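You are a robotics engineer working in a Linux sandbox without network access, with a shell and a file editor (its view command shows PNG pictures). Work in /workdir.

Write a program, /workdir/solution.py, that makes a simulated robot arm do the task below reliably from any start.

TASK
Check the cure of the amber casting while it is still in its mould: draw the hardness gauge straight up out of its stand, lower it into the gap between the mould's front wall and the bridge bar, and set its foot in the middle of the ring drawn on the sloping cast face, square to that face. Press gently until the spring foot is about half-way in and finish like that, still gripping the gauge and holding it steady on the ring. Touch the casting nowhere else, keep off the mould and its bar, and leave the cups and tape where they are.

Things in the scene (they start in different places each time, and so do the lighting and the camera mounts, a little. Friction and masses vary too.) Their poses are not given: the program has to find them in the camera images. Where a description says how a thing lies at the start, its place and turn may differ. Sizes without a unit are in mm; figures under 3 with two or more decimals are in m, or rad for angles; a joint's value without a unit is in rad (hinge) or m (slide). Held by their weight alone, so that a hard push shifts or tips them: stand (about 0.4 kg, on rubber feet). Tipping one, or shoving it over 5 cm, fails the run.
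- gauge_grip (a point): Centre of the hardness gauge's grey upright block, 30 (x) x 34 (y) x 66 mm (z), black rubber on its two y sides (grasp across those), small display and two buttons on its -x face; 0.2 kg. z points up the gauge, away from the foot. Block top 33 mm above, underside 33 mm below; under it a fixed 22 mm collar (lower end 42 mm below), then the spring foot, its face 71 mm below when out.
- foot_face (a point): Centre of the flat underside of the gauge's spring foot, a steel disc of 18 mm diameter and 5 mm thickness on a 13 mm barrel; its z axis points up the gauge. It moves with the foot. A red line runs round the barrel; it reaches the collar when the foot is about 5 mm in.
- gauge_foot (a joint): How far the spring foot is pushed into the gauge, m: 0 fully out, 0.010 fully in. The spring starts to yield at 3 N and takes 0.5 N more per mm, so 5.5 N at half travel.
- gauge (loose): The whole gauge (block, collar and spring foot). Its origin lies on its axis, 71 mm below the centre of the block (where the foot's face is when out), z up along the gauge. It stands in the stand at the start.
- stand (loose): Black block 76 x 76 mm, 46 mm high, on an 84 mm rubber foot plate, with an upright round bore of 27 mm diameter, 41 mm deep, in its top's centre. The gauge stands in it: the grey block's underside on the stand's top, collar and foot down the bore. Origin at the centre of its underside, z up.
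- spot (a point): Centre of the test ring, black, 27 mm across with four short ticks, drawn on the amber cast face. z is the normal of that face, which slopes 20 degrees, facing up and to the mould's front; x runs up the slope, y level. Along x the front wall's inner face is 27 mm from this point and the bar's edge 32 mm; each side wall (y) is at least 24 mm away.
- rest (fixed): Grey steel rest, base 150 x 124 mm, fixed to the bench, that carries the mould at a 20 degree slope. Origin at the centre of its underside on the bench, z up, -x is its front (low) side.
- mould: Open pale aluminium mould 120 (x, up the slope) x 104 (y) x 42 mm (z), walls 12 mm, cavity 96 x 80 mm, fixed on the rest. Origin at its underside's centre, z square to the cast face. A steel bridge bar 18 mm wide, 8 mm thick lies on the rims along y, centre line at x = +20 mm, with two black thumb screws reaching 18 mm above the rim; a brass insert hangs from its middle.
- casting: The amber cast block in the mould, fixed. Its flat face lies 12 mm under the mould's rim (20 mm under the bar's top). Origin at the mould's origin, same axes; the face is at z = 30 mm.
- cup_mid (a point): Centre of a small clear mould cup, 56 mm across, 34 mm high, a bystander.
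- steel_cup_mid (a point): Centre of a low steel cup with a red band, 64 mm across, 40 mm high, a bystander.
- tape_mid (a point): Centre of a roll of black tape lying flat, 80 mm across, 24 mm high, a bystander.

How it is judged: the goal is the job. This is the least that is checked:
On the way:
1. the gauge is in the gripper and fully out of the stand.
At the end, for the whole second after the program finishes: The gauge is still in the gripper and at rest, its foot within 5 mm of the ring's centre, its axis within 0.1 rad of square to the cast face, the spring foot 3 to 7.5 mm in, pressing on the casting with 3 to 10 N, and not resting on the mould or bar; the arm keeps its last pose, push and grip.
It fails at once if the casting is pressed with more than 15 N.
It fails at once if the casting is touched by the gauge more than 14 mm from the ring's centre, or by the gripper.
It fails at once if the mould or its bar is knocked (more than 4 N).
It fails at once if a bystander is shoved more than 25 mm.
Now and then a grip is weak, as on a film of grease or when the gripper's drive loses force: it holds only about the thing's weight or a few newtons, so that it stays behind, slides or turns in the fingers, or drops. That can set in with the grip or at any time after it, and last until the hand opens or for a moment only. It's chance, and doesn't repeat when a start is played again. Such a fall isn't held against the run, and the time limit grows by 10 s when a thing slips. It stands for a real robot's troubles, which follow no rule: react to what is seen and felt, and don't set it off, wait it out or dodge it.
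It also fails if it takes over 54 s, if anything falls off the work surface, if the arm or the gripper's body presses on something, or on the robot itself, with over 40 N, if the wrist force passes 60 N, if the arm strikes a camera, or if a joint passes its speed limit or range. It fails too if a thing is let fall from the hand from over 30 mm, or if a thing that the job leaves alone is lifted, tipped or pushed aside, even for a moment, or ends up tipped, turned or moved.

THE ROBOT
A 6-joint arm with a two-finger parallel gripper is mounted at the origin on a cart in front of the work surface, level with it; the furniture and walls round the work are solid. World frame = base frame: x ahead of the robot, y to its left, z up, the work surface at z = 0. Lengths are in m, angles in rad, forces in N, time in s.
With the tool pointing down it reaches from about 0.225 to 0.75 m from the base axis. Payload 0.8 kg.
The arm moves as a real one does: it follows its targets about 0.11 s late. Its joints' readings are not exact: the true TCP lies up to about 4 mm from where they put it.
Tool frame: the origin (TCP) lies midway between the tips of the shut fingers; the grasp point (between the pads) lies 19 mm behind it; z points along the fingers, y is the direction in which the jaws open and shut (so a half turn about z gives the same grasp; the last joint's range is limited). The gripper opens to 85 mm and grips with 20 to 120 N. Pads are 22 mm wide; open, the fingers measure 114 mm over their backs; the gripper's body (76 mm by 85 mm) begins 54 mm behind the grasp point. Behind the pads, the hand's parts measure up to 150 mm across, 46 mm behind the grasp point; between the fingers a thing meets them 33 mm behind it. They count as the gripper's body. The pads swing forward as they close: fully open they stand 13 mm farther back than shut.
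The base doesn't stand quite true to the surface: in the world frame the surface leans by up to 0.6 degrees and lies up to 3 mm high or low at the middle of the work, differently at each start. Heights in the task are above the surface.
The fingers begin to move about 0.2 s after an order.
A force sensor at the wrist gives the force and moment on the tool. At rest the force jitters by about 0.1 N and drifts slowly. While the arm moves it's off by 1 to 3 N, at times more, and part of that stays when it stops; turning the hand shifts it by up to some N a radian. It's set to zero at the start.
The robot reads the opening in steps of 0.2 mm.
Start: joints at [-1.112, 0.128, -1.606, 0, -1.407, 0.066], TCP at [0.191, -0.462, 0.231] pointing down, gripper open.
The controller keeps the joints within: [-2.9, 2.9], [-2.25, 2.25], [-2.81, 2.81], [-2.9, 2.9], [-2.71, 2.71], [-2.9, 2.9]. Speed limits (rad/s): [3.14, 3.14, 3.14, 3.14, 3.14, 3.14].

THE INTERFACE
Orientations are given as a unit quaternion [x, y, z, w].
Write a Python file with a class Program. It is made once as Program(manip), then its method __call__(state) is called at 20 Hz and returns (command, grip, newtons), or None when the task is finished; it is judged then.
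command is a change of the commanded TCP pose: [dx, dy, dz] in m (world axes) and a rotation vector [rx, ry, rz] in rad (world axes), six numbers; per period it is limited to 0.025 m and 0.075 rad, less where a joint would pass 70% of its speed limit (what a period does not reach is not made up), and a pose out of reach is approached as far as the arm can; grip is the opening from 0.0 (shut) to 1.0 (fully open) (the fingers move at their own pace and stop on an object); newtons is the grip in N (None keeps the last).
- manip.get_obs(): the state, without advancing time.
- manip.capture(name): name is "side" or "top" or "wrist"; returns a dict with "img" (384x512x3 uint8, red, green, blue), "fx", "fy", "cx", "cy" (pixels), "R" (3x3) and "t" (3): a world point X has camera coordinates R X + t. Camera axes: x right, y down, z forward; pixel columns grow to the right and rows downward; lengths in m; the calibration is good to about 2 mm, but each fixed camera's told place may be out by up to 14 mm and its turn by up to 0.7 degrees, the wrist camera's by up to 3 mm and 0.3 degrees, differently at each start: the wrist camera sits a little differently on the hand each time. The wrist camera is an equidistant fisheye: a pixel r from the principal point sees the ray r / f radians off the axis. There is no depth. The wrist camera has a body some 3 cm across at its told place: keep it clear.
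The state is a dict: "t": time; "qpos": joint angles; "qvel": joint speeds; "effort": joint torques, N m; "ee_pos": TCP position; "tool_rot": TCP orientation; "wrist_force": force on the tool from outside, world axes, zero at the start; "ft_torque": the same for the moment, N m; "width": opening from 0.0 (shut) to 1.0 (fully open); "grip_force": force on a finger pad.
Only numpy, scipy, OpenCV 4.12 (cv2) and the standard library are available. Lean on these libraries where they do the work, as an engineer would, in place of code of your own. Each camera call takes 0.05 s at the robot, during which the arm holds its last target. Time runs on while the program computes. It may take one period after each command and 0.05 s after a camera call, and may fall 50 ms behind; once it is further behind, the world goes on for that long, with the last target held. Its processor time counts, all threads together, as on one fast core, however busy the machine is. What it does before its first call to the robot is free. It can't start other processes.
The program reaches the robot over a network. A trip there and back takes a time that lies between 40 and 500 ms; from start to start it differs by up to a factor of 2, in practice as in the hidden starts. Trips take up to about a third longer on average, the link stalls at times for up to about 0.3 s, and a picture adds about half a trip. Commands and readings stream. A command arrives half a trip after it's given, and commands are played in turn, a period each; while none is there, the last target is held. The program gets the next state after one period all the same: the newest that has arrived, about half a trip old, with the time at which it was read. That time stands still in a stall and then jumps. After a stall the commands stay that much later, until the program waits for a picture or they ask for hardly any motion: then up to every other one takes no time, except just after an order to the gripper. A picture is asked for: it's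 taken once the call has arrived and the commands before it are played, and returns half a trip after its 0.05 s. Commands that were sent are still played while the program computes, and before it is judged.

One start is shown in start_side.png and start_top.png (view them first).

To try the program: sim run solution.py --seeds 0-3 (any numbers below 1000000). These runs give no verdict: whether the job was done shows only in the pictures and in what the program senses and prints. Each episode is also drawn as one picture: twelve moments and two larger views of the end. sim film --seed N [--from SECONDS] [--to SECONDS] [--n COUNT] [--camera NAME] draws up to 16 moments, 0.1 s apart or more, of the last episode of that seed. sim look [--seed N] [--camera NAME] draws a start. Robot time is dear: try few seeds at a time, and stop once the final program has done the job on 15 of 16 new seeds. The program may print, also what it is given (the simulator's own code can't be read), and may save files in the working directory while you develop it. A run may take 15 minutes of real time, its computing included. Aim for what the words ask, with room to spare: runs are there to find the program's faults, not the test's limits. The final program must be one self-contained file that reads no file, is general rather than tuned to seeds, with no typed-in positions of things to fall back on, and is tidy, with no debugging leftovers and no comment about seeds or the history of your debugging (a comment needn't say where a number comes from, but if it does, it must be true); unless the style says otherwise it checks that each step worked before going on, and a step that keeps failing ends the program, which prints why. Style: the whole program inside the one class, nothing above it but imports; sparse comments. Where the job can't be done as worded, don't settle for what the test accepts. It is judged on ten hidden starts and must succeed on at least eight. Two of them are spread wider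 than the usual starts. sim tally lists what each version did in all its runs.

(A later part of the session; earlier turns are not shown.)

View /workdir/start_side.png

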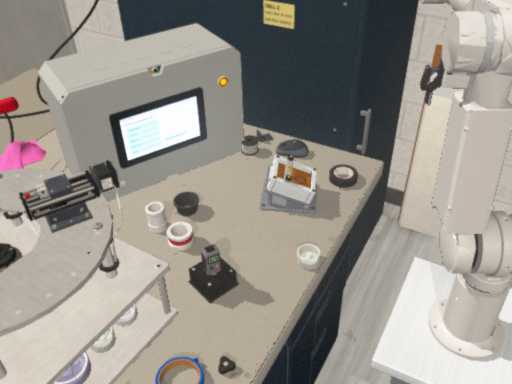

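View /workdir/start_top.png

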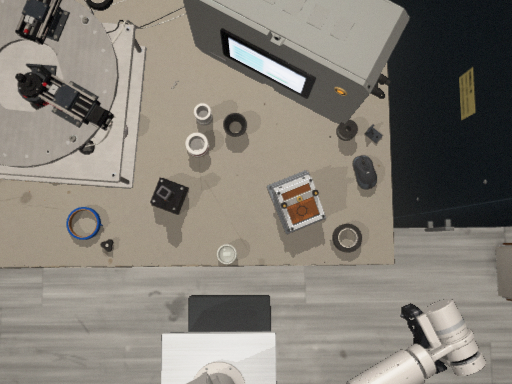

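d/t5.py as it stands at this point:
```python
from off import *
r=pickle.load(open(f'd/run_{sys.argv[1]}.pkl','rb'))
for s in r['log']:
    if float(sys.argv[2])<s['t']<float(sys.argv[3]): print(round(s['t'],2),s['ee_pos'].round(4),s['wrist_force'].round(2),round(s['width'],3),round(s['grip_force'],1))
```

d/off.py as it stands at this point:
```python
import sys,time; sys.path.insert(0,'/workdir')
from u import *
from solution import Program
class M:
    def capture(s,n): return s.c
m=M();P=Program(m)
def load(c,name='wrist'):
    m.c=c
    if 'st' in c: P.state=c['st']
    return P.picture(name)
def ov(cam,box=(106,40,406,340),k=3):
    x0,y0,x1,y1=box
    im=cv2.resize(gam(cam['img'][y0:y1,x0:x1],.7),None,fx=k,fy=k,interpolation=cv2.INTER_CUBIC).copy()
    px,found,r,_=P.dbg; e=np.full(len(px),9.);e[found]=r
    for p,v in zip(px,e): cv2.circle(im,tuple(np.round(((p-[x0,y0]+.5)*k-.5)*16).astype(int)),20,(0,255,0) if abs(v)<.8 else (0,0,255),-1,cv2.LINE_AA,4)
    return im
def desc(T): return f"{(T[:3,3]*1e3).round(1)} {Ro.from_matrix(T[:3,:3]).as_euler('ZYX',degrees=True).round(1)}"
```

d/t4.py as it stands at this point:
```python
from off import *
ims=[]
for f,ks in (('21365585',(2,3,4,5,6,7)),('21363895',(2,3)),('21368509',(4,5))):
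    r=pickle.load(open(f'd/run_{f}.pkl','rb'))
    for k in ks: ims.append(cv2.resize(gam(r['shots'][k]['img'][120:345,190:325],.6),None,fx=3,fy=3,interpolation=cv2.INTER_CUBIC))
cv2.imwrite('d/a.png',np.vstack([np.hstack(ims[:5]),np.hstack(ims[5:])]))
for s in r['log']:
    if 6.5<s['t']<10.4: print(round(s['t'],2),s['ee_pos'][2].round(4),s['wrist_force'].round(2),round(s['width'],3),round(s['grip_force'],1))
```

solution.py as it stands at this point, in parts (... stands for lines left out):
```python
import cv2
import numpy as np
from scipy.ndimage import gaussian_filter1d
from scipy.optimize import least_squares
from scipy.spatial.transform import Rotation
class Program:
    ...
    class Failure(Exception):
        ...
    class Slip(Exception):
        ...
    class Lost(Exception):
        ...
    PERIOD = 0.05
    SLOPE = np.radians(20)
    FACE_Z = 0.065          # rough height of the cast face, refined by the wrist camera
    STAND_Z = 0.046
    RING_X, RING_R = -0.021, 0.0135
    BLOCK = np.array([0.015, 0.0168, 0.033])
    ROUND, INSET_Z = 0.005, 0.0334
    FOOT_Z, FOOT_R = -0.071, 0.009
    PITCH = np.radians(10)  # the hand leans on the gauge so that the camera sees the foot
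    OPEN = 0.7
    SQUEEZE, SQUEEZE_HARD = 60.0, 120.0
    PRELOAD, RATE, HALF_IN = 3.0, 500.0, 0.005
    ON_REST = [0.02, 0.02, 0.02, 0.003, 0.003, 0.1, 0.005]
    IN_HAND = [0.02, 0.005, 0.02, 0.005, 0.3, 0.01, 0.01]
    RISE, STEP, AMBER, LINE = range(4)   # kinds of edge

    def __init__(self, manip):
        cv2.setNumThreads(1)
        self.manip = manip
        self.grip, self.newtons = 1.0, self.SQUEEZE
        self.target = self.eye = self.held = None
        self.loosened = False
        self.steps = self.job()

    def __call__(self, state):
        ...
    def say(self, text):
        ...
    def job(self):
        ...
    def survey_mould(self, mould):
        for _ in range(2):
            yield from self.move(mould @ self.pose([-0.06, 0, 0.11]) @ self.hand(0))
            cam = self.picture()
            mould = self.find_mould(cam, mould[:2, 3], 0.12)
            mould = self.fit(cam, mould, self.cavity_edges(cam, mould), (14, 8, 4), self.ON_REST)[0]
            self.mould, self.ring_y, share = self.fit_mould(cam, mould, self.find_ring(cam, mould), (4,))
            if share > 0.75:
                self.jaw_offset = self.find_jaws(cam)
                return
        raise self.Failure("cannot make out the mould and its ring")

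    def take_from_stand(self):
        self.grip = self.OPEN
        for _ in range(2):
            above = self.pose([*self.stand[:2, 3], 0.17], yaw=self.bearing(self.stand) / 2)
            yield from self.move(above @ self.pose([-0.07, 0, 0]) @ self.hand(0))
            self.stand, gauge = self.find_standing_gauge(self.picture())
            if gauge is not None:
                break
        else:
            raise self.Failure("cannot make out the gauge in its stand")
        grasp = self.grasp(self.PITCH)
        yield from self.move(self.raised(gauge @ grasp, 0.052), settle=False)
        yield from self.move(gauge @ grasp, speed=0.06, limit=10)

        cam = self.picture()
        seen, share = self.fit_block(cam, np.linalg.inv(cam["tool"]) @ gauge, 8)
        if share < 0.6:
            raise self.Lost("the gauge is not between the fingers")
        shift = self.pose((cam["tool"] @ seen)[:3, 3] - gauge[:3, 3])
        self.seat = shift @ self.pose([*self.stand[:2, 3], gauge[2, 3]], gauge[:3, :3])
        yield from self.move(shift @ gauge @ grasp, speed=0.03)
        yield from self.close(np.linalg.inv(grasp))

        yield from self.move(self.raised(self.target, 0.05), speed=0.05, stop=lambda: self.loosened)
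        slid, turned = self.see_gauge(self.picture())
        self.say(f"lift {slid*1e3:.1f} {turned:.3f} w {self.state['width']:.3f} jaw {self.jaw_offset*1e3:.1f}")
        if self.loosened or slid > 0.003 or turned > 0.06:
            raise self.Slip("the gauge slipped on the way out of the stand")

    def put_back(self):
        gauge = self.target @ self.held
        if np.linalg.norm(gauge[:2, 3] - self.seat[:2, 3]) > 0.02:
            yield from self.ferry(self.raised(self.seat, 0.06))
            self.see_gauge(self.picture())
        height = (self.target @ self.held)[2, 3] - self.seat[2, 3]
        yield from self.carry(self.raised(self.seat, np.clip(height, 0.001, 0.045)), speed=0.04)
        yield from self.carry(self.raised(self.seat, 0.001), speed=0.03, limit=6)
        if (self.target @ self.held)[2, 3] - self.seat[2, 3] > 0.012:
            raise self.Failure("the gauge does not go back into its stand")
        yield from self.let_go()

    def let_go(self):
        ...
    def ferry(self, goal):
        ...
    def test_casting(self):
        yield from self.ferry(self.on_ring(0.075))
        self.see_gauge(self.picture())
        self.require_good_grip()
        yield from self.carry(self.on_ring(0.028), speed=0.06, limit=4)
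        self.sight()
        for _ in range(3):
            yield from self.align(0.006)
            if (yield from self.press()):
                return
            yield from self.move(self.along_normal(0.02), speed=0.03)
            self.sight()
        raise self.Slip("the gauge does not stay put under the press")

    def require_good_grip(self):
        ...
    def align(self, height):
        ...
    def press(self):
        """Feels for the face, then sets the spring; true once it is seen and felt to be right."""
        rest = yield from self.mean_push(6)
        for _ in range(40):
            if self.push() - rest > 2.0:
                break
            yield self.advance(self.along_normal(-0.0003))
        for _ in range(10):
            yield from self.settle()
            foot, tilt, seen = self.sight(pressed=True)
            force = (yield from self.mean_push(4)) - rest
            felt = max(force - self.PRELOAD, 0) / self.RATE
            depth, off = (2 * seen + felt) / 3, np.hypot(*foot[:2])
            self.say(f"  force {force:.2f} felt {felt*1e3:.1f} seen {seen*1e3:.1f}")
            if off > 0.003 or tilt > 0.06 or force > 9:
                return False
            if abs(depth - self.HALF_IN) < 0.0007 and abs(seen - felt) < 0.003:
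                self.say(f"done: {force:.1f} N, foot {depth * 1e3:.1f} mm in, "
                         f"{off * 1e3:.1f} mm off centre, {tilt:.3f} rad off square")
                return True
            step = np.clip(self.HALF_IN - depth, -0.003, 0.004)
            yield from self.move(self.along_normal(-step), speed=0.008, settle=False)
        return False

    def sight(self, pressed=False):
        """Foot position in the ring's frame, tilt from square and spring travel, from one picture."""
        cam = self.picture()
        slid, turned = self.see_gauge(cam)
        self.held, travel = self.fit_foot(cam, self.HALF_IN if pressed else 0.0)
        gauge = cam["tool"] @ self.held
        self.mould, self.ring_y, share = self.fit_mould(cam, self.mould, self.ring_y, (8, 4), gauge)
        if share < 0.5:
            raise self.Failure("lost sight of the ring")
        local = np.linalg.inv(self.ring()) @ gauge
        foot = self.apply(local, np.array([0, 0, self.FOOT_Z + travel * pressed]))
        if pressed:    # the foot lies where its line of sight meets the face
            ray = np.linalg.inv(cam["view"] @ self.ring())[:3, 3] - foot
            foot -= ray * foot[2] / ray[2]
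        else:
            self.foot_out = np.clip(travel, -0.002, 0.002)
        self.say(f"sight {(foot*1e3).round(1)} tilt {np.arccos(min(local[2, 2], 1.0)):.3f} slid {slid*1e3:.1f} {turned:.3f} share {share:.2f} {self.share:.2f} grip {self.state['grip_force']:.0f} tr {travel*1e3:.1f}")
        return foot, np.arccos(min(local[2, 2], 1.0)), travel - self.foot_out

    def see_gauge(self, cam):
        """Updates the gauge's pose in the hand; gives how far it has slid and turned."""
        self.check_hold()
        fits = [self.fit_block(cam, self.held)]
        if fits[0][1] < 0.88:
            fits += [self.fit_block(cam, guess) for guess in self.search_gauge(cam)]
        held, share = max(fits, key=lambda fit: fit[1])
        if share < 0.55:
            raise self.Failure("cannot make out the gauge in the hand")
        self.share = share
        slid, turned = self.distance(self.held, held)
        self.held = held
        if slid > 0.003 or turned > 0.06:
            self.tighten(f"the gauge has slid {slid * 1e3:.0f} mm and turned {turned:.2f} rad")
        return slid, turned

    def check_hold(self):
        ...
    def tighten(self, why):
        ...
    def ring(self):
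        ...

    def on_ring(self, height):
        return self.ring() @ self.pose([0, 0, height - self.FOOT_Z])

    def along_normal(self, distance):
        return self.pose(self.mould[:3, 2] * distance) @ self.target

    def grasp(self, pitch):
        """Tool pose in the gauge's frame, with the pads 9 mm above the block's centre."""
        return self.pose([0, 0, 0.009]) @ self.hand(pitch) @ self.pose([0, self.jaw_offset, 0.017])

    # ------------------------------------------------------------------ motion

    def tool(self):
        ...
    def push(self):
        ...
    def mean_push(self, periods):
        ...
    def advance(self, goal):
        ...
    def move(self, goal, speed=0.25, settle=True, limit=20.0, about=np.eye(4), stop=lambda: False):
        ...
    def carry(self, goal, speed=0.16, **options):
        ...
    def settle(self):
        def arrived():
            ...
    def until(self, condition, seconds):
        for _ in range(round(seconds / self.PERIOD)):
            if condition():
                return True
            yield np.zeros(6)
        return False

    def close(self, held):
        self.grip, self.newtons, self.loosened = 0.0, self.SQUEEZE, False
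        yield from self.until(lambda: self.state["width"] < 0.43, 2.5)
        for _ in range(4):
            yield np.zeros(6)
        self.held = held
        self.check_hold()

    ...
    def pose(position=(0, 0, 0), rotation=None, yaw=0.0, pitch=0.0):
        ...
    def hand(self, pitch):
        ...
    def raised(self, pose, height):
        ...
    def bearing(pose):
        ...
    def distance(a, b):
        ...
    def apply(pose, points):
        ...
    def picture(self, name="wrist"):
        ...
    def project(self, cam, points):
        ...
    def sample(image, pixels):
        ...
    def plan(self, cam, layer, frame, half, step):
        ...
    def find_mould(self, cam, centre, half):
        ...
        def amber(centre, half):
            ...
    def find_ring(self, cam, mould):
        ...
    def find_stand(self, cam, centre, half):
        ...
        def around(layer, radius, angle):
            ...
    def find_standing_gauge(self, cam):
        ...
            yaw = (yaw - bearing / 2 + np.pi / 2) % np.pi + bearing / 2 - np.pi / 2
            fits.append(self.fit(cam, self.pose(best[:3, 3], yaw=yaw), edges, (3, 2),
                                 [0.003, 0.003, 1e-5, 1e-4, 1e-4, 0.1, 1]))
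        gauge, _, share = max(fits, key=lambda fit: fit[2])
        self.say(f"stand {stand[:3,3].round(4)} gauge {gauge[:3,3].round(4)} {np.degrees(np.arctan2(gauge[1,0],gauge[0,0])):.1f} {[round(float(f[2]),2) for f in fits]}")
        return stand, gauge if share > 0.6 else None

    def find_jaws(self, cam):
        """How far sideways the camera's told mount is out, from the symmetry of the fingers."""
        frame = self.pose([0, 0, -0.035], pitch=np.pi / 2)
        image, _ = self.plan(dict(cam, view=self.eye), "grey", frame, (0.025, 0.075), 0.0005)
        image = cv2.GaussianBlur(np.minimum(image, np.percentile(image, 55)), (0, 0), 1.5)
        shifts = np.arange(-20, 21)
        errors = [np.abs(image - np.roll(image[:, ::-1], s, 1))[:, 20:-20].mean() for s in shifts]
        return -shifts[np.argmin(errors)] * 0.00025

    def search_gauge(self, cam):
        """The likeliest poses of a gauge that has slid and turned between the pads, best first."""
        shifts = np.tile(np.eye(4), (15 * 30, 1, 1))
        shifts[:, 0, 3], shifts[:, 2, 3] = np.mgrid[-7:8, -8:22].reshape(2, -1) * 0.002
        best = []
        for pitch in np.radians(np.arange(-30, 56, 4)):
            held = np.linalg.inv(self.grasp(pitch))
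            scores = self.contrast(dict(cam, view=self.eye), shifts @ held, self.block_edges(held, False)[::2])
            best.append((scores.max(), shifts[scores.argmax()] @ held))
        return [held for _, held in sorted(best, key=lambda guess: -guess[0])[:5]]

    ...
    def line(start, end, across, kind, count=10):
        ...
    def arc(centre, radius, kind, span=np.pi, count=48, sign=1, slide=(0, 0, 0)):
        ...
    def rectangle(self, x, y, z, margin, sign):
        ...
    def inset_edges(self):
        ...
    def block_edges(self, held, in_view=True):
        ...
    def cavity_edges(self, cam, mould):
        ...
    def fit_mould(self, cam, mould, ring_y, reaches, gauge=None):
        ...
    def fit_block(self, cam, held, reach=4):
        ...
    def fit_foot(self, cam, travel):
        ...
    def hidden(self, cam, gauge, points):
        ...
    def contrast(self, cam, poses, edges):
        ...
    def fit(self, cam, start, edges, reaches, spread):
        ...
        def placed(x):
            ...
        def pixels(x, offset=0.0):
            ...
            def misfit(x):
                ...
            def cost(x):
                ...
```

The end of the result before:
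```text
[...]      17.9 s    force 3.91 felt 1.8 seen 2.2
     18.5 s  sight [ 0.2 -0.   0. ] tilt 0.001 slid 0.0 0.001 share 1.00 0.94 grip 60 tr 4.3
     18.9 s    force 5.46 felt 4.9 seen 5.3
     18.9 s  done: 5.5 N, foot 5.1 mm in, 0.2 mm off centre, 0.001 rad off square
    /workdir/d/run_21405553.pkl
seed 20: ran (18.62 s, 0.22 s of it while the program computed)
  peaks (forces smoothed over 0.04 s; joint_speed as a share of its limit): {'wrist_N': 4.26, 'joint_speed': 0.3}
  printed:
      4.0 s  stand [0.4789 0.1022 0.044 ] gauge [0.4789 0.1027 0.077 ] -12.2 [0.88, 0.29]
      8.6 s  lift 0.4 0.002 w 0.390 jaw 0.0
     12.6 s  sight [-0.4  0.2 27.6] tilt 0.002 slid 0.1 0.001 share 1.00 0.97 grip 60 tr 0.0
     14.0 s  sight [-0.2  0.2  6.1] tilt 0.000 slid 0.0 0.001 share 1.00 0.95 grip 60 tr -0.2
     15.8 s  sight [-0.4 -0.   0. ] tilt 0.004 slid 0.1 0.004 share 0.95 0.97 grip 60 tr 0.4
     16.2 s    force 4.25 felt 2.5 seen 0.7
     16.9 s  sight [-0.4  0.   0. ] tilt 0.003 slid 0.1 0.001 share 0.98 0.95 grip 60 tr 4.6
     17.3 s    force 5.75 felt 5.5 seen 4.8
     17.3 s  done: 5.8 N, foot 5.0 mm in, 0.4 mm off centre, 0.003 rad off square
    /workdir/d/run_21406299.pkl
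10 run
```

```bash
cd /workdir; python3 d/t5.py 21400244 7 9; cat > d/t4.py <<'E'
from off import *
r=pickle.load(open(f'd/run_{sys.argv[1]}.pkl','rb'))
ims=[cv2.resize(gam(r['shots'][int(k)]['img'][60:360,136:376],.6),None,fx=2,fy=2,interpolation=cv2.INTER_CUBIC) for k in sys.argv[2:]]
cv2.imwrite('d/a.png',np.hstack(ims))
E
python3 d/t4.py 21400244 2 3 4
```

View /workdir/d/a.png

```text
7.03 [0.5832 0.1027 0.0692] [-0.23  0.32 -0.36] 0.632 0.0
7.08 [0.5832 0.1027 0.0692] [-0.27  0.12 -0.28] 0.546 0.0
7.13 [0.5834 0.1021 0.0694] [ 0.68 -3.83  2.64] 0.443 1.5
7.17 [0.5836 0.1016 0.0697] [ 0.39 -0.94  4.08] 0.39 59.6
7.22 [0.5836 0.1017 0.0697] [ 0.12 -1.38  0.44] 0.39 59.6
7.28 [0.5836 0.1017 0.0698] [ 0.38 -1.5   0.47] 0.39 59.5
7.33 [0.5836 0.1017 0.0698] [ 0.17 -1.48  0.61] 0.39 59.5
7.38 [0.5836 0.1017 0.0697] [ 0.17 -1.42  0.78] 0.39 59.5
7.43 [0.5836 0.1017 0.0697] [ 0.25 -1.58  0.29] 0.39 59.5
7.47 [0.5836 0.1017 0.0698] [ 0.26 -1.43  0.57] 0.39 59.5
7.53 [0.5836 0.1017 0.0698] [ 0.14 -1.48  0.7 ] 0.39 59.5
7.58 [0.5836 0.1017 0.0698] [ 0.44 -1.55 -0.51] 0.39 59.5
7.62 [0.5835 0.1017 0.0698] [ 0.55 -1.22 -3.51] 0.39 59.7
7.62 [0.5835 0.1017 0.0698] [ 0.55 -1.22 -3.51] 0.39 59.7
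7.72 [0.5825 0.1017 0.0715] [ 1.06 -0.72 -4.27] 0.39 59.7
7.78 [0.5824 0.1017 0.0731] [ 0.24 -0.62 -3.04] 0.39 59.7
7.83 [0.5826 0.1018 0.0749] [ 0.7  -0.29 -3.29] 0.39 59.7
7.88 [0.5827 0.1019 0.0772] [-0.24 -0.4  -2.85] 0.39 59.7
7.93 [0.5827 0.1021 0.0806] [ 0.43  0.73 -2.8 ] 0.39 59.7
7.97 [0.5829 0.1022 0.0834] [ 0.48  0.73 -2.91] 0.39 59.7
8.03 [0.5831 0.1023 0.0875] [ 0.56  1.08 -2.15] 0.39 59.7
8.07 [0.5832 0.1023 0.0905] [ 0.18  0.76 -2.19] 0.39 59.7
8.13 [0.5833 0.1024 0.0948] [ 0.44  0.9  -2.64] 0.39 59.7
8.18 [0.5833 0.1025 0.0983] [ 0.65  1.24 -3.09] 0.39 59.7
8.23 [0.5833 0.1026 0.1018] [-0.31  0.06 -2.75] 0.39 59.7
8.28 [0.5833 0.1026 0.1046] [ 0.43  0.28 -2.09] 0.39 59.7
8.33 [0.5833 0.1027 0.1082] [-0.43  0.1  -1.9 ] 0.39 59.7
8.38 [0.5833 0.1027 0.111 ] [-0.28  0.03 -2.32] 0.39 59.7
8.43 [0.5833 0.1027 0.1134] [-0.05  0.13 -2.25] 0.39 59.7
8.48 [0.5833 0.1026 0.1155] [ 0.24  0.29 -2.11] 0.39 59.7
8.53 [0.5834 0.1026 0.1171] [-0.07 -0.13 -2.3 ] 0.39 59.7
8.58 [0.5834 0.1026 0.1183] [ 0.33  0.09 -2.9 ] 0.39 59.7
8.63 [0.5833 0.1026 0.119 ] [-0.36  0.12 -2.48] 0.39 59.7
8.68 [0.5833 0.1025 0.1192] [-0.11  0.17 -2.13] 0.39 59.7
```

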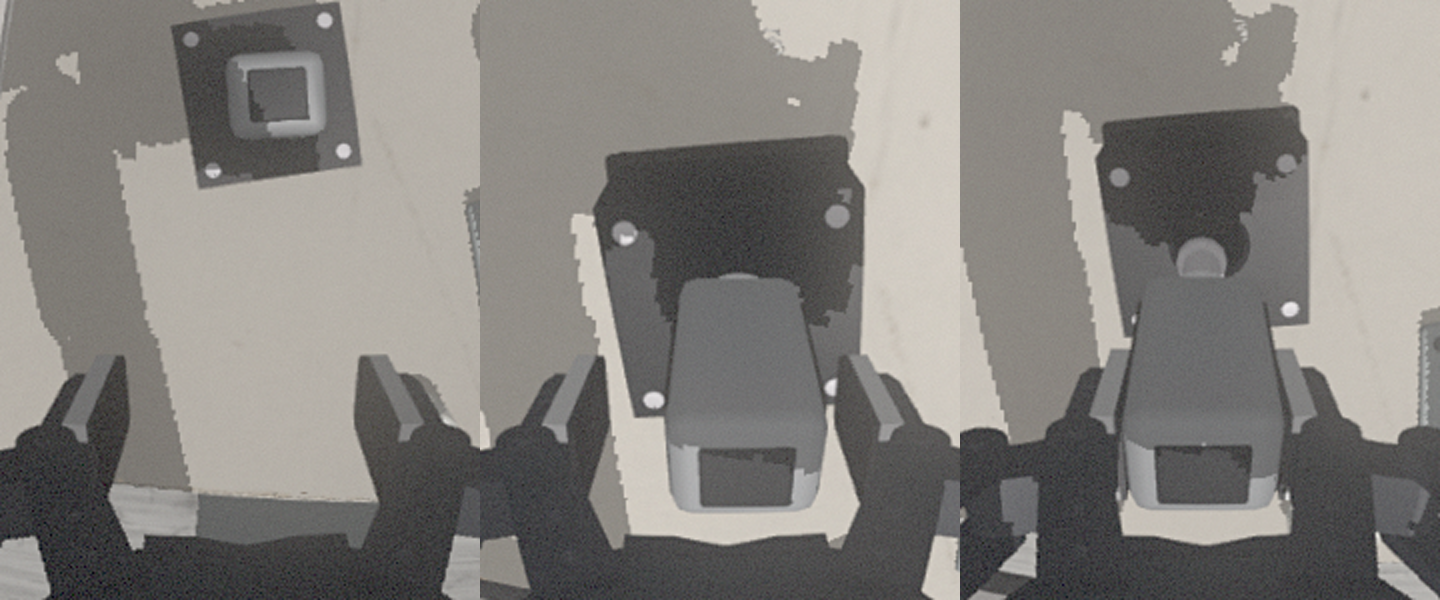

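```bash
cd /workdir; cat > d/t8.py <<'E'
from off import *
import glob
def jaws(self,cam,x=0.0):
    frame = self.pose([x, 0, -0.03], pitch=np.pi / 2)
    image, _ = self.plan(dict(cam, view=self.eye), "log", frame, (0.022, 0.07), 0.0005)
    slope = np.clip(cv2.Sobel(cv2.GaussianBlur(image, (0, 0), 1.5), -1, 1, 0), -0.25, 0.25)
    shifts = np.arange(-20, 21)
    match = [-(slope * np.roll(slope[:, ::-1], s, 1)).mean() for s in shifts]
    return -shifts[np.argmax(match)] * 0.00025
for f in sorted(glob.glob('d/run_*.pkl')):
    r=pickle.load(open(f,'rb'));S=r['shots'];P.eye=None
    if len(S)<5: continue
    c1=load(S[1]);c2=load(S[2]);c3=load(S[3]);cam=load(S[4]);P.jaw_offset=jaws(P,c1)
    b=max([P.fit_block(cam,g) for g in P.search_gauge(cam)],key=lambda f:f[1])
    print(f,'true',round(-b[0][1,3]*1e3,1),round(b[1],2),'old',P.find_jaws(c1)*1e3,'new',[float(jaws(P,c)*1e3) for c in (c1,c2,c3)])
E
python3 d/t8.py
```

```text
d/run_21361372.pkl true -0.8 0.99 old -1.0 new [-1.25, -1.0, -1.0]
d/run_21361383.pkl true 2.2 0.99 old 2.0 new [2.2500000000000004, 2.2500000000000004, 2.0]
d/run_21361477.pkl true -0.2 0.99 old -0.25 new [-0.25, -0.25, 0.0]
d/run_21365360.pkl true -0.5 0.94 old -0.75 new [-0.75, -0.75, -0.75]
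d/run_21365585.pkl true 0.0 1.0 old -0.25 new [0.0, 0.0, -0.25]
d/run_21366599.pkl true 1.1 0.91 old 1.0 new [1.0, 1.0, 1.0]
d/run_21368179.pkl true 1.1 0.97 old 1.25 new [1.25, 1.25, 1.25]
d/run_21368320.pkl true -1.1 0.99 old -1.25 new [-1.25, -1.25, -1.25]
d/run_21368509.pkl true -0.5 0.97 old -0.75 new [-1.0, -0.75, -1.0]
d/run_21369044.pkl true 2.0 0.99 old 2.0 new [2.0, 2.0, 2.0]
d/run_21397974.pkl true 0.1 0.94 old 0.0 new [0.0, 0.0, -0.25]
d/run_21397988.pkl true 0.0 0.98 old -0.25 new [0.0, 0.0, -0.25]
d/run_21400244.pkl true -0.6 0.97 old -5.0 new [-0.75, -0.75, -0.75]
d/run_21401212.pkl true -0.5 0.95 old -0.5 new [0.25, -0.5, -0.5]
d/run_21401309.pkl true 0.3 0.98 old 0.25 new [0.25, 0.25, 0.25]
d/run_21401331.pkl true -1.4 0.99 old -1.5 new [-1.5, -1.5, -1.75]
d/run_21403052.pkl true 2.9 0.92 old 3.0 new [3.0, 3.0, 2.75]
d/run_21404002.pkl true -0.3 1.0 old -0.25 new [-0.25, -0.5, -0.5]
d/run_21404164.pkl true 0.6 0.99 old 0.75 new [0.75, 0.75, 0.5]
d/run_21404227.pkl true 0.7 1.0 old 0.75 new [0.75, 0.75, 0.5]
d/run_21405553.pkl true 1.7 0.98 old 2.0 new [2.0, 1.75, 1.75]
d/run_21406299.pkl true -0.1 0.99 old 0.0 new [-0.25, 0.0, -0.25]
```

```bash
cd /workdir; python3 - <<'E'
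import re
s=open('solution.py').read()
def rep(a,b):
    global s
    assert a in s,a
    s=s.replace(a,b)
a=s.index('    def find_jaws');b=s.index('    def search_gauge')
s=s[:a]+'''    def find_jaws(self, cam):
        """How far sideways the camera's told mount is out, from the symmetry of the fingers."""
        frame = self.pose([0, 0, -0.03], pitch=np.pi / 2)
        image, _ = self.plan(dict(cam, view=self.eye), "log", frame, (0.022, 0.07), 0.0005)
        slope = np.clip(cv2.Sobel(cv2.GaussianBlur(image, (0, 0), 1.5), -1, 1, 0), -0.25, 0.25)
        shifts = np.arange(-18, 19)
        match = [-(slope * np.roll(slope[:, ::-1], s, 1)).mean() for s in shifts]
        return -shifts[np.argmax(match)] * 0.00025

'''+s[b:]
rep("                self.jaw_offset = self.find_jaws(cam)\n","")
rep("        self.loosened = False\n","        self.jaw_offset, self.foot_out, self.loosened = 0.0, 0.0, False\n")
rep("""        grasp = self.grasp(self.PITCH)
        yield from self.move(self.raised(gauge @ grasp, 0.052), settle=False)
        yield from self.move(gauge @ grasp, speed=0.06, limit=10)
""","""        yield from self.move(self.raised(gauge @ self.grasp(), 0.052), settle=False)
        yield from self.move(gauge @ self.grasp(), speed=0.06, limit=10)
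""")
rep("""        yield from self.move(shift @ gauge @ grasp, speed=0.03)
        yield from self.close(np.linalg.inv(grasp))
""","""        self.jaw_offset = self.find_jaws(cam)
        yield from self.move(shift @ gauge @ self.grasp(), speed=0.03)
        yield from self.close()
""")
rep("def close(self, held):","def close(self):");rep("        self.held = held\n        self.check_hold()","        self.held = np.linalg.inv(self.grasp())\n        self.check_hold()")
rep("def grasp(self, pitch):","def grasp(self, pitch=PITCH):")
rep("OPEN = 0.7","OPEN = 0.65")
rep("cannot make out the gauge in its stand","the gauge is not to be seen standing in its stand")
rep("""        yield from self.carry(self.raised(self.seat, np.clip(height, 0.001, 0.045)), speed=0.04)
        yield from self.carry(self.raised(self.seat, 0.001), speed=0.03, limit=6)
""","""        for above, speed in ((0.045, 0.04), (0.012, 0.025), (0.002, 0.008)):    # foot in, then collar in
            yield from self.carry(self.raised(self.seat, max(min(height, above), 0.002)), speed, limit=5)
""")
rep("""        for _ in range(3):
            yield from self.align(0.006)
            if (yield from self.press()):
                return
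            yield from self.move(self.along_normal(0.02), speed=0.03)
            self.sight()
""","""        for _ in range(2):
            yield from self.align(0.006)
            if (yield from self.press()):
                return
            yield from self.move(self.along_normal(0.025), speed=0.03)
            self.sight()
""")
rep("""        rest = yield from self.mean_push(6)
""","""        rest, held = (yield from self.mean_push(6)), self.held
""")
rep("""        for _ in range(10):
            yield from self.settle()""","""        for _ in range(6):
            yield from self.settle()""")
rep("""            step = np.clip(self.HALF_IN - depth, -0.003, 0.004)
            yield from self.move(self.along_normal(-step), speed=0.008, settle=False)
        return False
""","""            if self.distance(held, self.held)[0] > 0.001 and self.newtons < self.SQUEEZE_HARD:
                self.tighten("the gauge gives way in the fingers")
            step = np.clip(self.HALF_IN - depth, -0.003, 0.004)
            yield from self.move(self.along_normal(-step), speed=0.008, settle=False)
        raise self.Slip("the spring foot cannot be brought to half-way")
""")
# diagnostics out
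s=''.join(l for l in s.splitlines(True) if not re.match(r'\s+(self\.say\(f"(lift|sight|stand|  force)|self\.share =|self\.sc =|self\.dbg =|self\.say\("stopped on)',l))
rep("        slid, turned = self.see_gauge(cam)\n        self.held, travel","        self.see_gauge(cam)\n        self.held, travel")
open('solution.py','w').write(s)
E
cat solution.py
```

```text
import cv2
import numpy as np
from scipy.ndimage import gaussian_filter1d
from scipy.optimize import least_squares
from scipy.spatial.transform import Rotation


class Program:
    """Takes the hardness gauge from its stand and presses it on the ring on the casting.

    Poses are 4x4 matrices. The gauge's frame is at the centre of its block, the mould's at the
    centre of the cast face, the stand's at the centre of its top.
    """

    class Failure(Exception):
        pass

    class Slip(Exception):
        pass

    class Lost(Exception):
        pass

    PERIOD = 0.05
    SLOPE = np.radians(20)
    FACE_Z = 0.065          # rough height of the cast face, refined by the wrist camera
    STAND_Z = 0.046
    RING_X, RING_R = -0.021, 0.0135
    BLOCK = np.array([0.015, 0.0168, 0.033])
    ROUND, INSET_Z = 0.005, 0.0334
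    FOOT_Z, FOOT_R = -0.071, 0.009
    PITCH = np.radians(10)  # the hand leans on the gauge so that the camera sees the foot
    OPEN = 0.65
    SQUEEZE, SQUEEZE_HARD = 60.0, 120.0
    PRELOAD, RATE, HALF_IN = 3.0, 500.0, 0.005
    ON_REST = [0.02, 0.02, 0.02, 0.003, 0.003, 0.1, 0.005]
    IN_HAND = [0.02, 0.005, 0.02, 0.005, 0.3, 0.01, 0.01]
    RISE, STEP, AMBER, LINE = range(4)   # kinds of edge

    def __init__(self, manip):
        cv2.setNumThreads(1)
        self.manip = manip
        self.grip, self.newtons = 1.0, self.SQUEEZE
        self.target = self.eye = self.held = None
        self.jaw_offset, self.foot_out, self.loosened = 0.0, 0.0, False
        self.steps = self.job()

    def __call__(self, state):
        self.state = state
        if self.target is None:
            self.target = self.tool()
        try:
            return next(self.steps), self.grip, self.newtons
        except StopIteration:
            return None
        except self.Failure as why:
            self.say(f"giving up: {why}")
            return None

    def say(self, text):
        print(f"{self.state['t']:5.1f} s  {text}")

    # ------------------------------------------------------------------ the job

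    def job(self):
        top = self.picture("top")
        self.stand = self.find_stand(top, (0.55, 0.0), (0.25, 0.45))
        yield from self.survey_mould(self.find_mould(top, (0.55, 0.0), 0.45))
        for _ in range(4):
            try:
                try:
                    yield from self.take_from_stand()
                    yield from self.test_casting()
                    return
                except self.Slip as why:
                    self.say(f"{why}; putting it back for a new grip")
                    yield from self.put_back()
            except self.Lost as why:
                self.say(why)
                yield from self.let_go()
        raise self.Failure("the gauge keeps slipping")

    def survey_mould(self, mould):
        for _ in range(2):
            yield from self.move(mould @ self.pose([-0.06, 0, 0.11]) @ self.hand(0))
            cam = self.picture()
            mould = self.find_mould(cam, mould[:2, 3], 0.12)
            mould = self.fit(cam, mould, self.cavity_edges(cam, mould), (14, 8, 4), self.ON_REST)[0]
            self.mould, self.ring_y, share = self.fit_mould(cam, mould, self.find_ring(cam, mould), (4,))
            if share > 0.75:
                return
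        raise self.Failure("cannot make out the mould and its ring")

    def take_from_stand(self):
        self.grip = self.OPEN
        for _ in range(2):
            above = self.pose([*self.stand[:2, 3], 0.17], yaw=self.bearing(self.stand) / 2)
            yield from self.move(above @ self.pose([-0.07, 0, 0]) @ self.hand(0))
            self.stand, gauge = self.find_standing_gauge(self.picture())
            if gauge is not None:
                break
        else:
            raise self.Failure("the gauge is not to be seen standing in its stand")
        yield from self.move(self.raised(gauge @ self.grasp(), 0.052), settle=False)
        yield from self.move(gauge @ self.grasp(), speed=0.06, limit=10)

        cam = self.picture()
        seen, share = self.fit_block(cam, np.linalg.inv(cam["tool"]) @ gauge, 8)
        if share < 0.6:
            raise self.Lost("the gauge is not between the fingers")
        shift = self.pose((cam["tool"] @ seen)[:3, 3] - gauge[:3, 3])
        self.seat = shift @ self.pose([*self.stand[:2, 3], gauge[2, 3]], gauge[:3, :3])
        self.jaw_offset = self.find_jaws(cam)
        yield from self.move(shift @ gauge @ self.grasp(), speed=0.03)
        yield from self.close()

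        yield from self.move(self.raised(self.target, 0.05), speed=0.05, stop=lambda: self.loosened)
        slid, turned = self.see_gauge(self.picture())
        if self.loosened or slid > 0.003 or turned > 0.06:
            raise self.Slip("the gauge slipped on the way out of the stand")

    def put_back(self):
        gauge = self.target @ self.held
        if np.linalg.norm(gauge[:2, 3] - self.seat[:2, 3]) > 0.02:
            yield from self.ferry(self.raised(self.seat, 0.06))
            self.see_gauge(self.picture())
        height = (self.target @ self.held)[2, 3] - self.seat[2, 3]
        for above, speed in ((0.045, 0.04), (0.012, 0.025), (0.002, 0.008)):    # foot in, then collar in
            yield from self.carry(self.raised(self.seat, max(min(height, above), 0.002)), speed, limit=5)
        if (self.target @ self.held)[2, 3] - self.seat[2, 3] > 0.012:
            raise self.Failure("the gauge does not go back into its stand")
        yield from self.let_go()

    def let_go(self):
        self.held, self.grip = None, self.OPEN
        yield from self.until(lambda: self.state["width"] > self.OPEN - 0.1, 2.0)
        yield from self.move(self.raised(self.target, max(0.14 - self.target[2, 3], 0)), speed=0.15, settle=False)

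    def ferry(self, goal):
        """Carries the gauge to `goal` at a height that clears the mould."""
        height = self.on_ring(0.075)[2, 3]
        start, end = (self.raised(pose, height - pose[2, 3]) for pose in (self.target @ self.held, goal))
        start[:2, 3] *= 0.95    # in towards the base, away from the clutter behind the work
        yield from self.carry(start, speed=0.12, settle=False)
        yield from self.carry(end, settle=False)
        yield from self.carry(goal, speed=0.1)

    def test_casting(self):
        yield from self.ferry(self.on_ring(0.075))
        self.see_gauge(self.picture())
        self.require_good_grip()
        yield from self.carry(self.on_ring(0.028), speed=0.06, limit=4)
        self.sight()
        for _ in range(2):
            yield from self.align(0.006)
            if (yield from self.press()):
                return
            yield from self.move(self.along_normal(0.025), speed=0.03)
            self.sight()
        raise self.Slip("the gauge does not stay put under the press")

    def require_good_grip(self):
        if self.state["grip_force"] < 0.6 * self.SQUEEZE:
            raise self.Slip("the grip has gone weak")
        slid, turned = self.distance(self.held, np.linalg.inv(self.grasp(self.PITCH + 0.05)))
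        if slid > 0.02 or turned > 0.22:
            raise self.Slip("the gauge has moved too far in the fingers")

    def align(self, height):
        for _ in range(4):
            self.require_good_grip()
            yield from self.carry(self.on_ring(height), speed=0.025, limit=2.5)
            foot, tilt, _ = self.sight()
            if np.hypot(*foot[:2]) < 0.0012 and abs(foot[2] - height) < 0.0025 and tilt < 0.025:
                return
        raise self.Slip("the gauge does not stay lined up with the ring")

    def press(self):
        """Feels for the face, then sets the spring; true once it is seen and felt to be right."""
        rest, held = (yield from self.mean_push(6)), self.held
        for _ in range(40):
            if self.push() - rest > 2.0:
                break
            yield self.advance(self.along_normal(-0.0003))
        for _ in range(6):
            yield from self.settle()
            foot, tilt, seen = self.sight(pressed=True)
            force = (yield from self.mean_push(4)) - rest
            felt = max(force - self.PRELOAD, 0) / self.RATE
            depth, off = (2 * seen + felt) / 3, np.hypot(*foot[:2])
            if off > 0.003 or tilt > 0.06 or force > 9:
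                return False
            if abs(depth - self.HALF_IN) < 0.0007 and abs(seen - felt) < 0.003:
                self.say(f"done: {force:.1f} N, foot {depth * 1e3:.1f} mm in, "
                         f"{off * 1e3:.1f} mm off centre, {tilt:.3f} rad off square")
                return True
            if self.distance(held, self.held)[0] > 0.001 and self.newtons < self.SQUEEZE_HARD:
                self.tighten("the gauge gives way in the fingers")
            step = np.clip(self.HALF_IN - depth, -0.003, 0.004)
            yield from self.move(self.along_normal(-step), speed=0.008, settle=False)
        raise self.Slip("the spring foot cannot be brought to half-way")

    def sight(self, pressed=False):
        """Foot position in the ring's frame, tilt from square and spring travel, from one picture."""
        cam = self.picture()
        self.see_gauge(cam)
        self.held, travel = self.fit_foot(cam, self.HALF_IN if pressed else 0.0)
        gauge = cam["tool"] @ self.held
        self.mould, self.ring_y, share = self.fit_mould(cam, self.mould, self.ring_y, (8, 4), gauge)
        if share < 0.5:
            raise self.Failure("lost sight of the ring")
        local = np.linalg.inv(self.ring()) @ gauge
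        foot = self.apply(local, np.array([0, 0, self.FOOT_Z + travel * pressed]))
        if pressed:    # the foot lies where its line of sight meets the face
            ray = np.linalg.inv(cam["view"] @ self.ring())[:3, 3] - foot
            foot -= ray * foot[2] / ray[2]
        else:
            self.foot_out = np.clip(travel, -0.002, 0.002)
        return foot, np.arccos(min(local[2, 2], 1.0)), travel - self.foot_out

    def see_gauge(self, cam):
        """Updates the gauge's pose in the hand; gives how far it has slid and turned."""
        self.check_hold()
        fits = [self.fit_block(cam, self.held)]
        if fits[0][1] < 0.88:
            fits += [self.fit_block(cam, guess) for guess in self.search_gauge(cam)]
        held, share = max(fits, key=lambda fit: fit[1])
        if share < 0.55:
            raise self.Failure("cannot make out the gauge in the hand")
        slid, turned = self.distance(self.held, held)
        self.held = held
        if slid > 0.003 or turned > 0.06:
            self.tighten(f"the gauge has slid {slid * 1e3:.0f} mm and turned {turned:.2f} rad")
        return slid, turned

    def check_hold(self):
        if self.held is None:
            return
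        if self.state["width"] < 0.25:
            raise self.Lost("the gauge is gone from the hand")
        if self.state["grip_force"] < 0.6 * self.SQUEEZE and not self.loosened:
            self.tighten("the pads have lost force")

    def tighten(self, why):
        self.say(f"{why}; gripping harder")
        self.loosened, self.newtons = True, self.SQUEEZE_HARD

    def ring(self):
        return self.mould @ self.pose([self.RING_X, self.ring_y, 0])

    def on_ring(self, height):
        return self.ring() @ self.pose([0, 0, height - self.FOOT_Z])

    def along_normal(self, distance):
        return self.pose(self.mould[:3, 2] * distance) @ self.target

    def grasp(self, pitch=PITCH):
        """Tool pose in the gauge's frame, with the pads 9 mm above the block's centre."""
        return self.pose([0, 0, 0.009]) @ self.hand(pitch) @ self.pose([0, self.jaw_offset, 0.017])

    # ------------------------------------------------------------------ motion

    def tool(self):
        return self.pose(self.state["ee_pos"], Rotation.from_quat(self.state["tool_rot"]).as_matrix())

    def push(self):
        return self.mould[:3, 2] @ self.state["wrist_force"]

    def mean_push(self, periods):
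        total = 0.0
        for _ in range(periods):
            yield np.zeros(6)
            total += self.push()
        return total / periods

    def advance(self, goal):
        turn = Rotation.from_matrix(goal[:3, :3] @ self.target[:3, :3].T).as_rotvec()
        command = np.r_[goal[:3, 3] - self.target[:3, 3], turn]
        self.target = goal
        return command

    def move(self, goal, speed=0.25, settle=True, limit=20.0, about=np.eye(4), stop=lambda: False):
        """Takes the frame `about` of the tool straight to `goal`; stops if held back by `limit` newtons."""
        start, force = self.target @ about, np.array(self.state["wrist_force"])
        shift = goal[:3, 3] - start[:3, 3]
        turn = Rotation.from_matrix(goal[:3, :3] @ start[:3, :3].T).as_rotvec()
        seconds = max(np.linalg.norm(shift) / speed, np.linalg.norm(turn) / min(0.7, 5 * speed), 0.15)
        for k in (1 - np.cos(np.linspace(0, np.pi, int(seconds / self.PERIOD) + 3)[1:])) / 2:
            self.check_hold()
            if (force - self.state["wrist_force"]) @ shift > limit * np.linalg.norm(shift) or stop():
                break
            here = self.pose(start[:3, 3] + k * shift, Rotation.from_rotvec(k * turn).as_matrix() @ start[:3, :3])
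            yield self.advance(here @ np.linalg.inv(about))
        if settle:
            yield from self.settle()

    def carry(self, goal, speed=0.16, **options):
        yield from self.move(goal, speed, about=self.held, **options)

    def settle(self):
        def arrived():
            off, turn = self.distance(self.tool(), self.target)
            return off < 0.0012 and turn < 0.005 and np.abs(self.state["qvel"]).max() < 0.006

        for _ in range(4):
            yield np.zeros(6)
        if not (yield from self.until(arrived, 1.5)) and self.distance(self.tool(), self.target)[0] > 0.002:
            self.say("the arm fell short of its target")
            self.target = self.tool()

    def until(self, condition, seconds):
        for _ in range(round(seconds / self.PERIOD)):
            if condition():
                return True
            yield np.zeros(6)
        return False

    def close(self):
        self.grip, self.newtons, self.loosened = 0.0, self.SQUEEZE, False
        yield from self.until(lambda: self.state["width"] < 0.43, 2.5)
        for _ in range(4):
            yield np.zeros(6)
        self.held = np.linalg.inv(self.grasp())
        self.check_hold()

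    # ------------------------------------------------------------------ geometry

    @staticmethod
    def pose(position=(0, 0, 0), rotation=None, yaw=0.0, pitch=0.0):
        out = np.eye(4)
        out[:3, :3] = Rotation.from_euler("ZY", [yaw, pitch]).as_matrix() if rotation is None else rotation
        out[:3, 3] = position
        return out

    def hand(self, pitch):
        return self.pose(pitch=pitch) @ np.diag([1.0, -1.0, -1.0, 1.0])

    def raised(self, pose, height):
        return self.pose([0, 0, height]) @ pose

    @staticmethod
    def bearing(pose):
        return np.arctan2(pose[1, 3], pose[0, 3])
< truncated lines 344-362 >
...d + blue + 10)
        if name == "wrist":
            if self.eye is None:
                self.eye = cam["view"] @ self.tool()
            cam["tool"] = np.linalg.inv(cam["view"]) @ self.eye
        return cam

    def project(self, cam, points):
        local = self.apply(cam["view"], points)
        if cam["fisheye"]:
            radius = np.maximum(np.hypot(local[..., 0], local[..., 1]), 1e-9)
            scale = np.arctan2(radius, local[..., 2]) / radius
        else:
            scale = 1 / local[..., 2]
        return local[..., :2] * scale[..., None] * [cam["fx"], cam["fy"]] + [cam["cx"], cam["cy"]]

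    @staticmethod
    def sample(image, pixels):
        flat = pixels.reshape(len(pixels), -1, 2).astype(np.float32)
        return cv2.remap(image, flat, None, cv2.INTER_LINEAR, borderMode=cv2.BORDER_REPLICATE).reshape(pixels.shape[:-1])

    def plan(self, cam, layer, frame, half, step):
        """The picture resampled on the xy plane of `frame`, and the point that each cell shows."""
        x, y = np.meshgrid(*(np.arange(-h, h + step / 2, step) for h in np.broadcast_to(half, 2)), indexing="ij")
        points = self.apply(frame, np.stack([x, y, 0 * x], -1))
        return self.sample(cam[layer], self.project(cam, points)), points

    def find_mould(self, cam, centre, half):
        """Rough pose from the two amber patches that the bar divides."""
        def amber(centre, half):
            tint, points = self.plan(cam, "tint", self.pose([*centre, self.FACE_Z]), half, 0.002)
            return np.clip((tint - 0.27) / 0.1, 0, 1), points

        mask, points = amber(centre, half)
        mask, points = amber(points.reshape(-1, 3)[cv2.blur(mask, (41, 41)).argmax(), :2], 0.09)
        u, v = np.mgrid[-36:37, -36:37] * 0.002
        yaws, scores = np.radians(np.arange(-120, 121, 4)), []
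        for yaw in yaws:
            x, y = (u * np.cos(yaw) + v * np.sin(yaw)) / np.cos(self.SLOPE), v * np.cos(yaw) - u * np.sin(yaw)
            face = (np.abs(x) < 0.048) & (np.abs(y) < 0.04) & (np.abs(x - 0.016) > 0.009)
            frame = (np.abs(x) < 0.058) & (np.abs(y) < 0.05) & ~face
            scores.append(cv2.filter2D(mask, -1, np.float32(face / face.sum() - frame / frame.sum())))
        k, i, j = np.unravel_index(np.argmax(scores), np.shape(scores))
        if scores[k][i, j] < 0.35:
            raise self.Failure("cannot find the amber casting")
        return self.pose(points[i, j], yaw=yaws[k], pitch=-self.SLOPE)

    def find_ring(self, cam, mould):
        offsets = np.arange(-0.02, 0.02, 0.0005)
        ring, _, outward = np.split(self.arc([self.RING_X, 0, 0], self.RING_R, self.LINE)[:, :9], 3, 1)
        points = ring + offsets[:, None, None] * [0, 1, 0]
        inner, line, outer = (self.sample(cam["log"], self.project(cam, self.apply(mould, points + d * outward)))
                              for d in (-0.002, 0, 0.002))
        return offsets[(np.minimum(inner, outer) - line).mean(1).argmax()]

    def find_stand(self, cam, centre, half):
        """Rough pose from the four bright screws, 60 mm apart, on the stand's black top."""
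        image, points = self.plan(cam, "log", self.pose([*centre, self.STAND_Z]), half, 0.002)
        dots = cv2.dilate(cv2.morphologyEx(image, cv2.MORPH_TOPHAT, np.ones((7, 7))), np.ones((3, 3)))

        def around(layer, radius, angle):
            return np.stack([np.roll(layer, (-round(radius * np.cos(a)), -round(radius * np.sin(a))), (0, 1))
                             for a in angle + np.arange(4) * np.pi / 2])

        yaws = np.radians(np.arange(-45, 45, 5))
        scores = np.stack([np.minimum(np.sort(around(dots, 21.2, yaw + np.pi / 4), 0)[:2].mean(0),
                                      (around(image, 26, yaw) - around(image, 15, yaw)).mean(0)) for yaw in yaws])
        k, i, j = np.unravel_index(scores.argmax(), scores.shape)
        if scores[k, i, j] < 0.25:
            raise self.Failure("cannot find the stand")
        return self.pose(points[i, j], yaw=yaws[k])

    def find_standing_gauge(self, cam):
        """The stand's pose and the gauge's (None if unclear), seen from above."""
        stand = self.find_stand(cam, self.stand[:2, 3], 0.1)
        screws = np.vstack([self.arc([x, y, 0.001], 0.0035, self.RISE, count=12, sign=-1)
                            for x in (-0.03, 0.03) for y in (-0.03, 0.03)])
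        stand, _, share = self.fit(cam, stand, screws, (4, 3, 2), [0.02] * 3 + [0.001, 0.001, 0.1, 1])
        if share < 0.5:
            return stand, None
        bearing = self.bearing(stand)
        centre = stand[:3, 3] + [0, 0, self.BLOCK[2]]
        edges = np.vstack([self.inset_edges(), self.rectangle(0.0144, 0.0163, 0.029, 0.005, -1)])
        guesses = [self.pose(centre + [x, y, 0], yaw=yaw) for yaw in bearing / 2 + np.radians(np.arange(-90, 90, 6))
                   for x in (-0.0015, 0, 0.0015) for y in (-0.0015, 0, 0.0015)]
        best = guesses[self.contrast(cam, guesses, edges).argmax()]
        fits = []
        for yaw in np.arctan2(best[1, 0], best[0, 0]) + np.array([0, np.pi / 2]):
            yaw = (yaw - bearing / 2 + np.pi / 2) % np.pi + bearing / 2 - np.pi / 2
            fits.append(self.fit(cam, self.pose(best[:3, 3], yaw=yaw), edges, (3, 2),
                                 [0.003, 0.003, 1e-5, 1e-4, 1e-4, 0.1, 1]))
        gauge, _, share = max(fits, key=lambda fit: fit[2])
        return stand, gauge if share > 0.6 else None

    def find_jaws(self, cam):
        """How far sideways the camera's told mount is out, from the symmetry of the fingers."""
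        frame = self.pose([0, 0, -0.03], pitch=np.pi / 2)
        image, _ = self.plan(dict(cam, view=self.eye), "log", frame, (0.022, 0.07), 0.0005)
        slope = np.clip(cv2.Sobel(cv2.GaussianBlur(image, (0, 0), 1.5), -1, 1, 0), -0.25, 0.25)
        shifts = np.arange(-18, 19)
        match = [-(slope * np.roll(slope[:, ::-1], s, 1)).mean() for s in shifts]
        return -shifts[np.argmax(match)] * 0.00025

    def search_gauge(self, cam):
        """The likeliest poses of a gauge that has slid and turned between the pads, best first."""
        shifts = np.tile(np.eye(4), (15 * 30, 1, 1))
        shifts[:, 0, 3], shifts[:, 2, 3] = np.mgrid[-7:8, -8:22].reshape(2, -1) * 0.002
        best = []
        for pitch in np.radians(np.arange(-30, 56, 4)):
            held = np.linalg.inv(self.grasp(pitch))
            scores = self.contrast(dict(cam, view=self.eye), shifts @ held, self.block_edges(held, False)[::2])
            best.append((scores.max(), shifts[scores.argmax()] @ held))
        return [held for _, held in sorted(best, key=lambda guess: -guess[0])[:5]]

    # ------------------------------------------------------------------ edge models
    # One row per point: position, tangent, direction across the edge, kind, motion per unit of slide.

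    @staticmethod
    def line(start, end, across, kind, count=10):
        points = np.linspace(start, end, count)
        tangent = (points[-1] - points[0]) / np.linalg.norm(points[-1] - points[0])
        return np.c_[points, np.tile(np.r_[tangent, across, kind, 0, 0, 0], (count, 1))]

    @staticmethod
    def arc(centre, radius, kind, span=np.pi, count=48, sign=1, slide=(0, 0, 0)):
        a = span * (2 * np.arange(count) + 1 - count) / count
        outward = np.c_[np.cos(a), np.sin(a), 0 * a]
        return np.c_[centre + radius * outward, np.cross([0, 0, 1], outward), sign * outward,
                     np.tile(np.r_[kind, slide], (count, 1))]

    def rectangle(self, x, y, z, margin, sign):
        return np.vstack([edge for s in (-1, 1) for edge in (
            self.line([s * x, margin - y, z], [s * x, y - margin, z], [s * sign, 0, 0], self.RISE),
            self.line([margin - x, s * y, z], [x - margin, s * y, z], [0, s * sign, 0], self.RISE))])

    def inset_edges(self):
        return self.rectangle(0.009, 0.010, self.INSET_Z, 0.002, 1)

    def block_edges(self, held, in_view=True):
        """The black inset on the block's top and the outline of its rounded back face."""
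        radius = self.ROUND
        x, y, z = self.BLOCK - radius
        eye = np.linalg.inv(self.eye @ held)[:3, 3]
        edges = [self.inset_edges()]
        for start, end, out, kind in (([x, y, -0.018], [x, y, 0.026], [0, 1, 0], self.RISE),
                                      ([x, -y, -0.018], [x, -y, 0.026], [0, -1, 0], self.RISE),
                                      ([x, -0.011, -z], [x, 0.011, -z], [1, 0, -1], self.STEP)):
            normal = np.cross(np.subtract(end, start), start - eye)
            normal *= np.sign(normal @ out) / np.linalg.norm(normal)
            edges.append(self.line(start + radius * normal, end + radius * normal, -normal, kind, 16))
        edges = np.vstack(edges)
        ray = self.apply(held, edges[:, :3]) - np.linalg.inv(self.eye)[:3, 3]
        return edges[-ray[:, 0] < 0.84 * ray[:, 2]] if in_view else edges    # the hand hides the rest

    def cavity_edges(self, cam, mould):
        """The border of the amber: the foot of a wall whose inside is in view, otherwise its rim."""
        x, y, _ = np.linalg.inv(cam["view"] @ mould)[:3, 3]
        edges = []
        for s in (-1, 1):
            z = 0.0 if s * y < 0.04 else 0.012
            edges.append(self.line([-0.04, s * 0.04, z], [-0.006, s * 0.04, z], [0, s, 0], self.AMBER, 16))
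            edges.append(self.line([0.035, s * 0.04, z], [0.04, s * 0.04, z], [0, s, 0], self.AMBER, 4))
            z = 0.0 if s * x < 0.048 else 0.012
            edges.append(self.line([s * 0.048, -0.032, z], [s * 0.048, 0.032, z], [s, 0, 0], self.AMBER, 16))
            z = 0.012 if x < 0.011 else 0.02
            edges.append(self.line([0.011, s * 0.012, z], [0.011, s * 0.028, z], [1, 0, 0], self.AMBER, 6))
        return np.vstack(edges)

    # ------------------------------------------------------------------ model fitting

    def fit_mould(self, cam, mould, ring_y, reaches, gauge=None):
        ring = self.arc([self.RING_X, ring_y, 0], self.RING_R, self.LINE, slide=(0, 1, 0))
        edges = np.vstack([self.cavity_edges(cam, mould), ring])
        if gauge is not None:
            edges = edges[~self.hidden(cam, gauge, self.apply(mould, edges[:, :3]))]
        level = self.pose(mould[:3, 3], yaw=np.arctan2(mould[1, 0], mould[0, 0]), pitch=-self.SLOPE)
        mould, slide, share = self.fit(cam, level, edges, (*reaches, 2, 1.5), self.ON_REST)
        return mould, ring_y + slide, share

    def fit_block(self, cam, held, reach=4):
        cam = dict(cam, view=self.eye)
        for reaches in ((reach, 3), (2,)):
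            held, _, share = self.fit(cam, held, self.block_edges(held), reaches, self.IN_HAND)
        return held, share

    def fit_foot(self, cam, travel):
        """Refines the gauge's pose in the hand on its foot, seen against the amber, and gives the travel."""
        rim = self.arc([0, 0, self.FOOT_Z + travel], self.FOOT_R, self.AMBER, 1.1, 24, -1, (0, 0, 1))
        edges = np.vstack([self.block_edges(self.held), rim])
        held, slide, _ = self.fit(dict(cam, view=self.eye), self.held, edges, (5, 2, 1.5), self.IN_HAND)
        return held, travel + slide

    def hidden(self, cam, gauge, points):
        """Which of the points lie behind the gauge or the fingers that hold it."""
        foot = np.vstack([self.arc([0, 0, z], self.FOOT_R, 0, count=12)[:, :3] for z in (self.FOOT_Z, -0.04)])
        corners = np.array([[x, y, z] for x in (-1, 1) for y in (-1, 1) for z in (-1, 1)])
        pixels = self.project(cam, points)
        out = np.zeros(len(points), bool)
        for part in (self.apply(gauge, foot), self.apply(gauge, corners * self.BLOCK),
                     self.apply(cam["tool"], corners * [0.012, 0.032, 0.03] - [0, 0, 0.03])):
            hull = cv2.convexHull(self.project(cam, part).astype(np.float32))
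            out |= [cv2.pointPolygonTest(hull, tuple(p), True) > -3 for p in pixels]
        return out

    def contrast(self, cam, poses, edges):
        """Mean step in brightness across the edges, for each of many poses."""
        poses = np.asarray(poses)
        low, high = (self.sample(cam["log"], self.project(
            cam, (edges[:, :3] + d * edges[:, 6:9]) @ poses[:, :3, :3].transpose(0, 2, 1) + poses[:, None, :3, 3]))
            for d in (-0.0012, 0.0012))
        step = np.where(edges[:, 9] == self.STEP, np.abs(high - low), high - low)
        return np.clip(step, -0.4, 0.4).mean(1)

    def fit(self, cam, start, edges, reaches, spread):
        """Pulls an edge model onto the picture, searching `reaches` pixels across each edge in turn.

        `spread` is the doubt in position, turn and slide. Gives the pose, the slide, and the share
        of the points that end up on an edge.
        """
        kind = edges[:, 9]

        def placed(x):
            return self.pose(start[:3, 3] + x[:3], Rotation.from_rotvec(x[3:6]).as_matrix() @ start[:3, :3])

        def pixels(x, offset=0.0):
            return self.project(cam, self.apply(placed(x), edges[:, :3] + x[6] * edges[:, 10:] + offset))

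        x = np.zeros(7)
        for reach in reaches:
            at = pixels(x)
            along = pixels(x, 1e-4 * edges[:, 3:6]) - at
            along /= np.linalg.norm(along, axis=1, keepdims=True)
            across = along[:, ::-1] * [1, -1]
            across *= np.sign(((pixels(x, 1e-4 * edges[:, 6:9]) - at) * across).sum(1, keepdims=True))
            steps = np.arange(-reach - 3, reach + 3.01, 0.25)
            grid = (at[:, None, None] + steps[:, None, None] * across[:, None, None]
                    + np.array([-1.0, 0.0, 1.0])[:, None] * along[:, None, None])
            grey = self.sample(cam["grey"], grid).mean(2)
            # The tint ignores shadows; the plain difference places an edge without bias.
            amber = self.sample(cam["amber"] if reach <= 2 else cam["tint"] * 50, grid).mean(2)
            rise = 4 * gaussian_filter1d(grey, 3, order=1)
            response = np.choose(kind.astype(int)[:, None], [
                rise, np.abs(rise), -4 * gaussian_filter1d(amber, 3, order=1),
                16 * gaussian_filter1d(grey, 3, order=2, truncate=6)])
            peaks = (response >= np.roll(response, 1, 1)) & (response > np.roll(response, -1, 1))
            peaks &= (response > 1.5) & (np.abs(steps) <= reach)
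            best = (peaks * np.sqrt(np.abs(response)) * (1 - 0.5 * (steps / (reach + 3)) ** 2)).argmax(1)
            found, offset = peaks.any(1), steps[best]
            if found.sum() < 10:
                return placed(x), x[6], 0.0

            def misfit(x):
                return (((pixels(x) - at) * across).sum(1) - offset)[found]

            def cost(x):
                error = misfit(x)
                return np.r_[error / (1 + (error / 0.4) ** 2) ** 0.25, x / spread]

            x = least_squares(cost, x, x_scale=[0.001] * 3 + [0.01] * 3 + [0.001], max_nfev=10, ftol=1e-3).x
        return placed(x), x[6], (np.abs(misfit(x)) < 0.8).sum() / len(edges)
```

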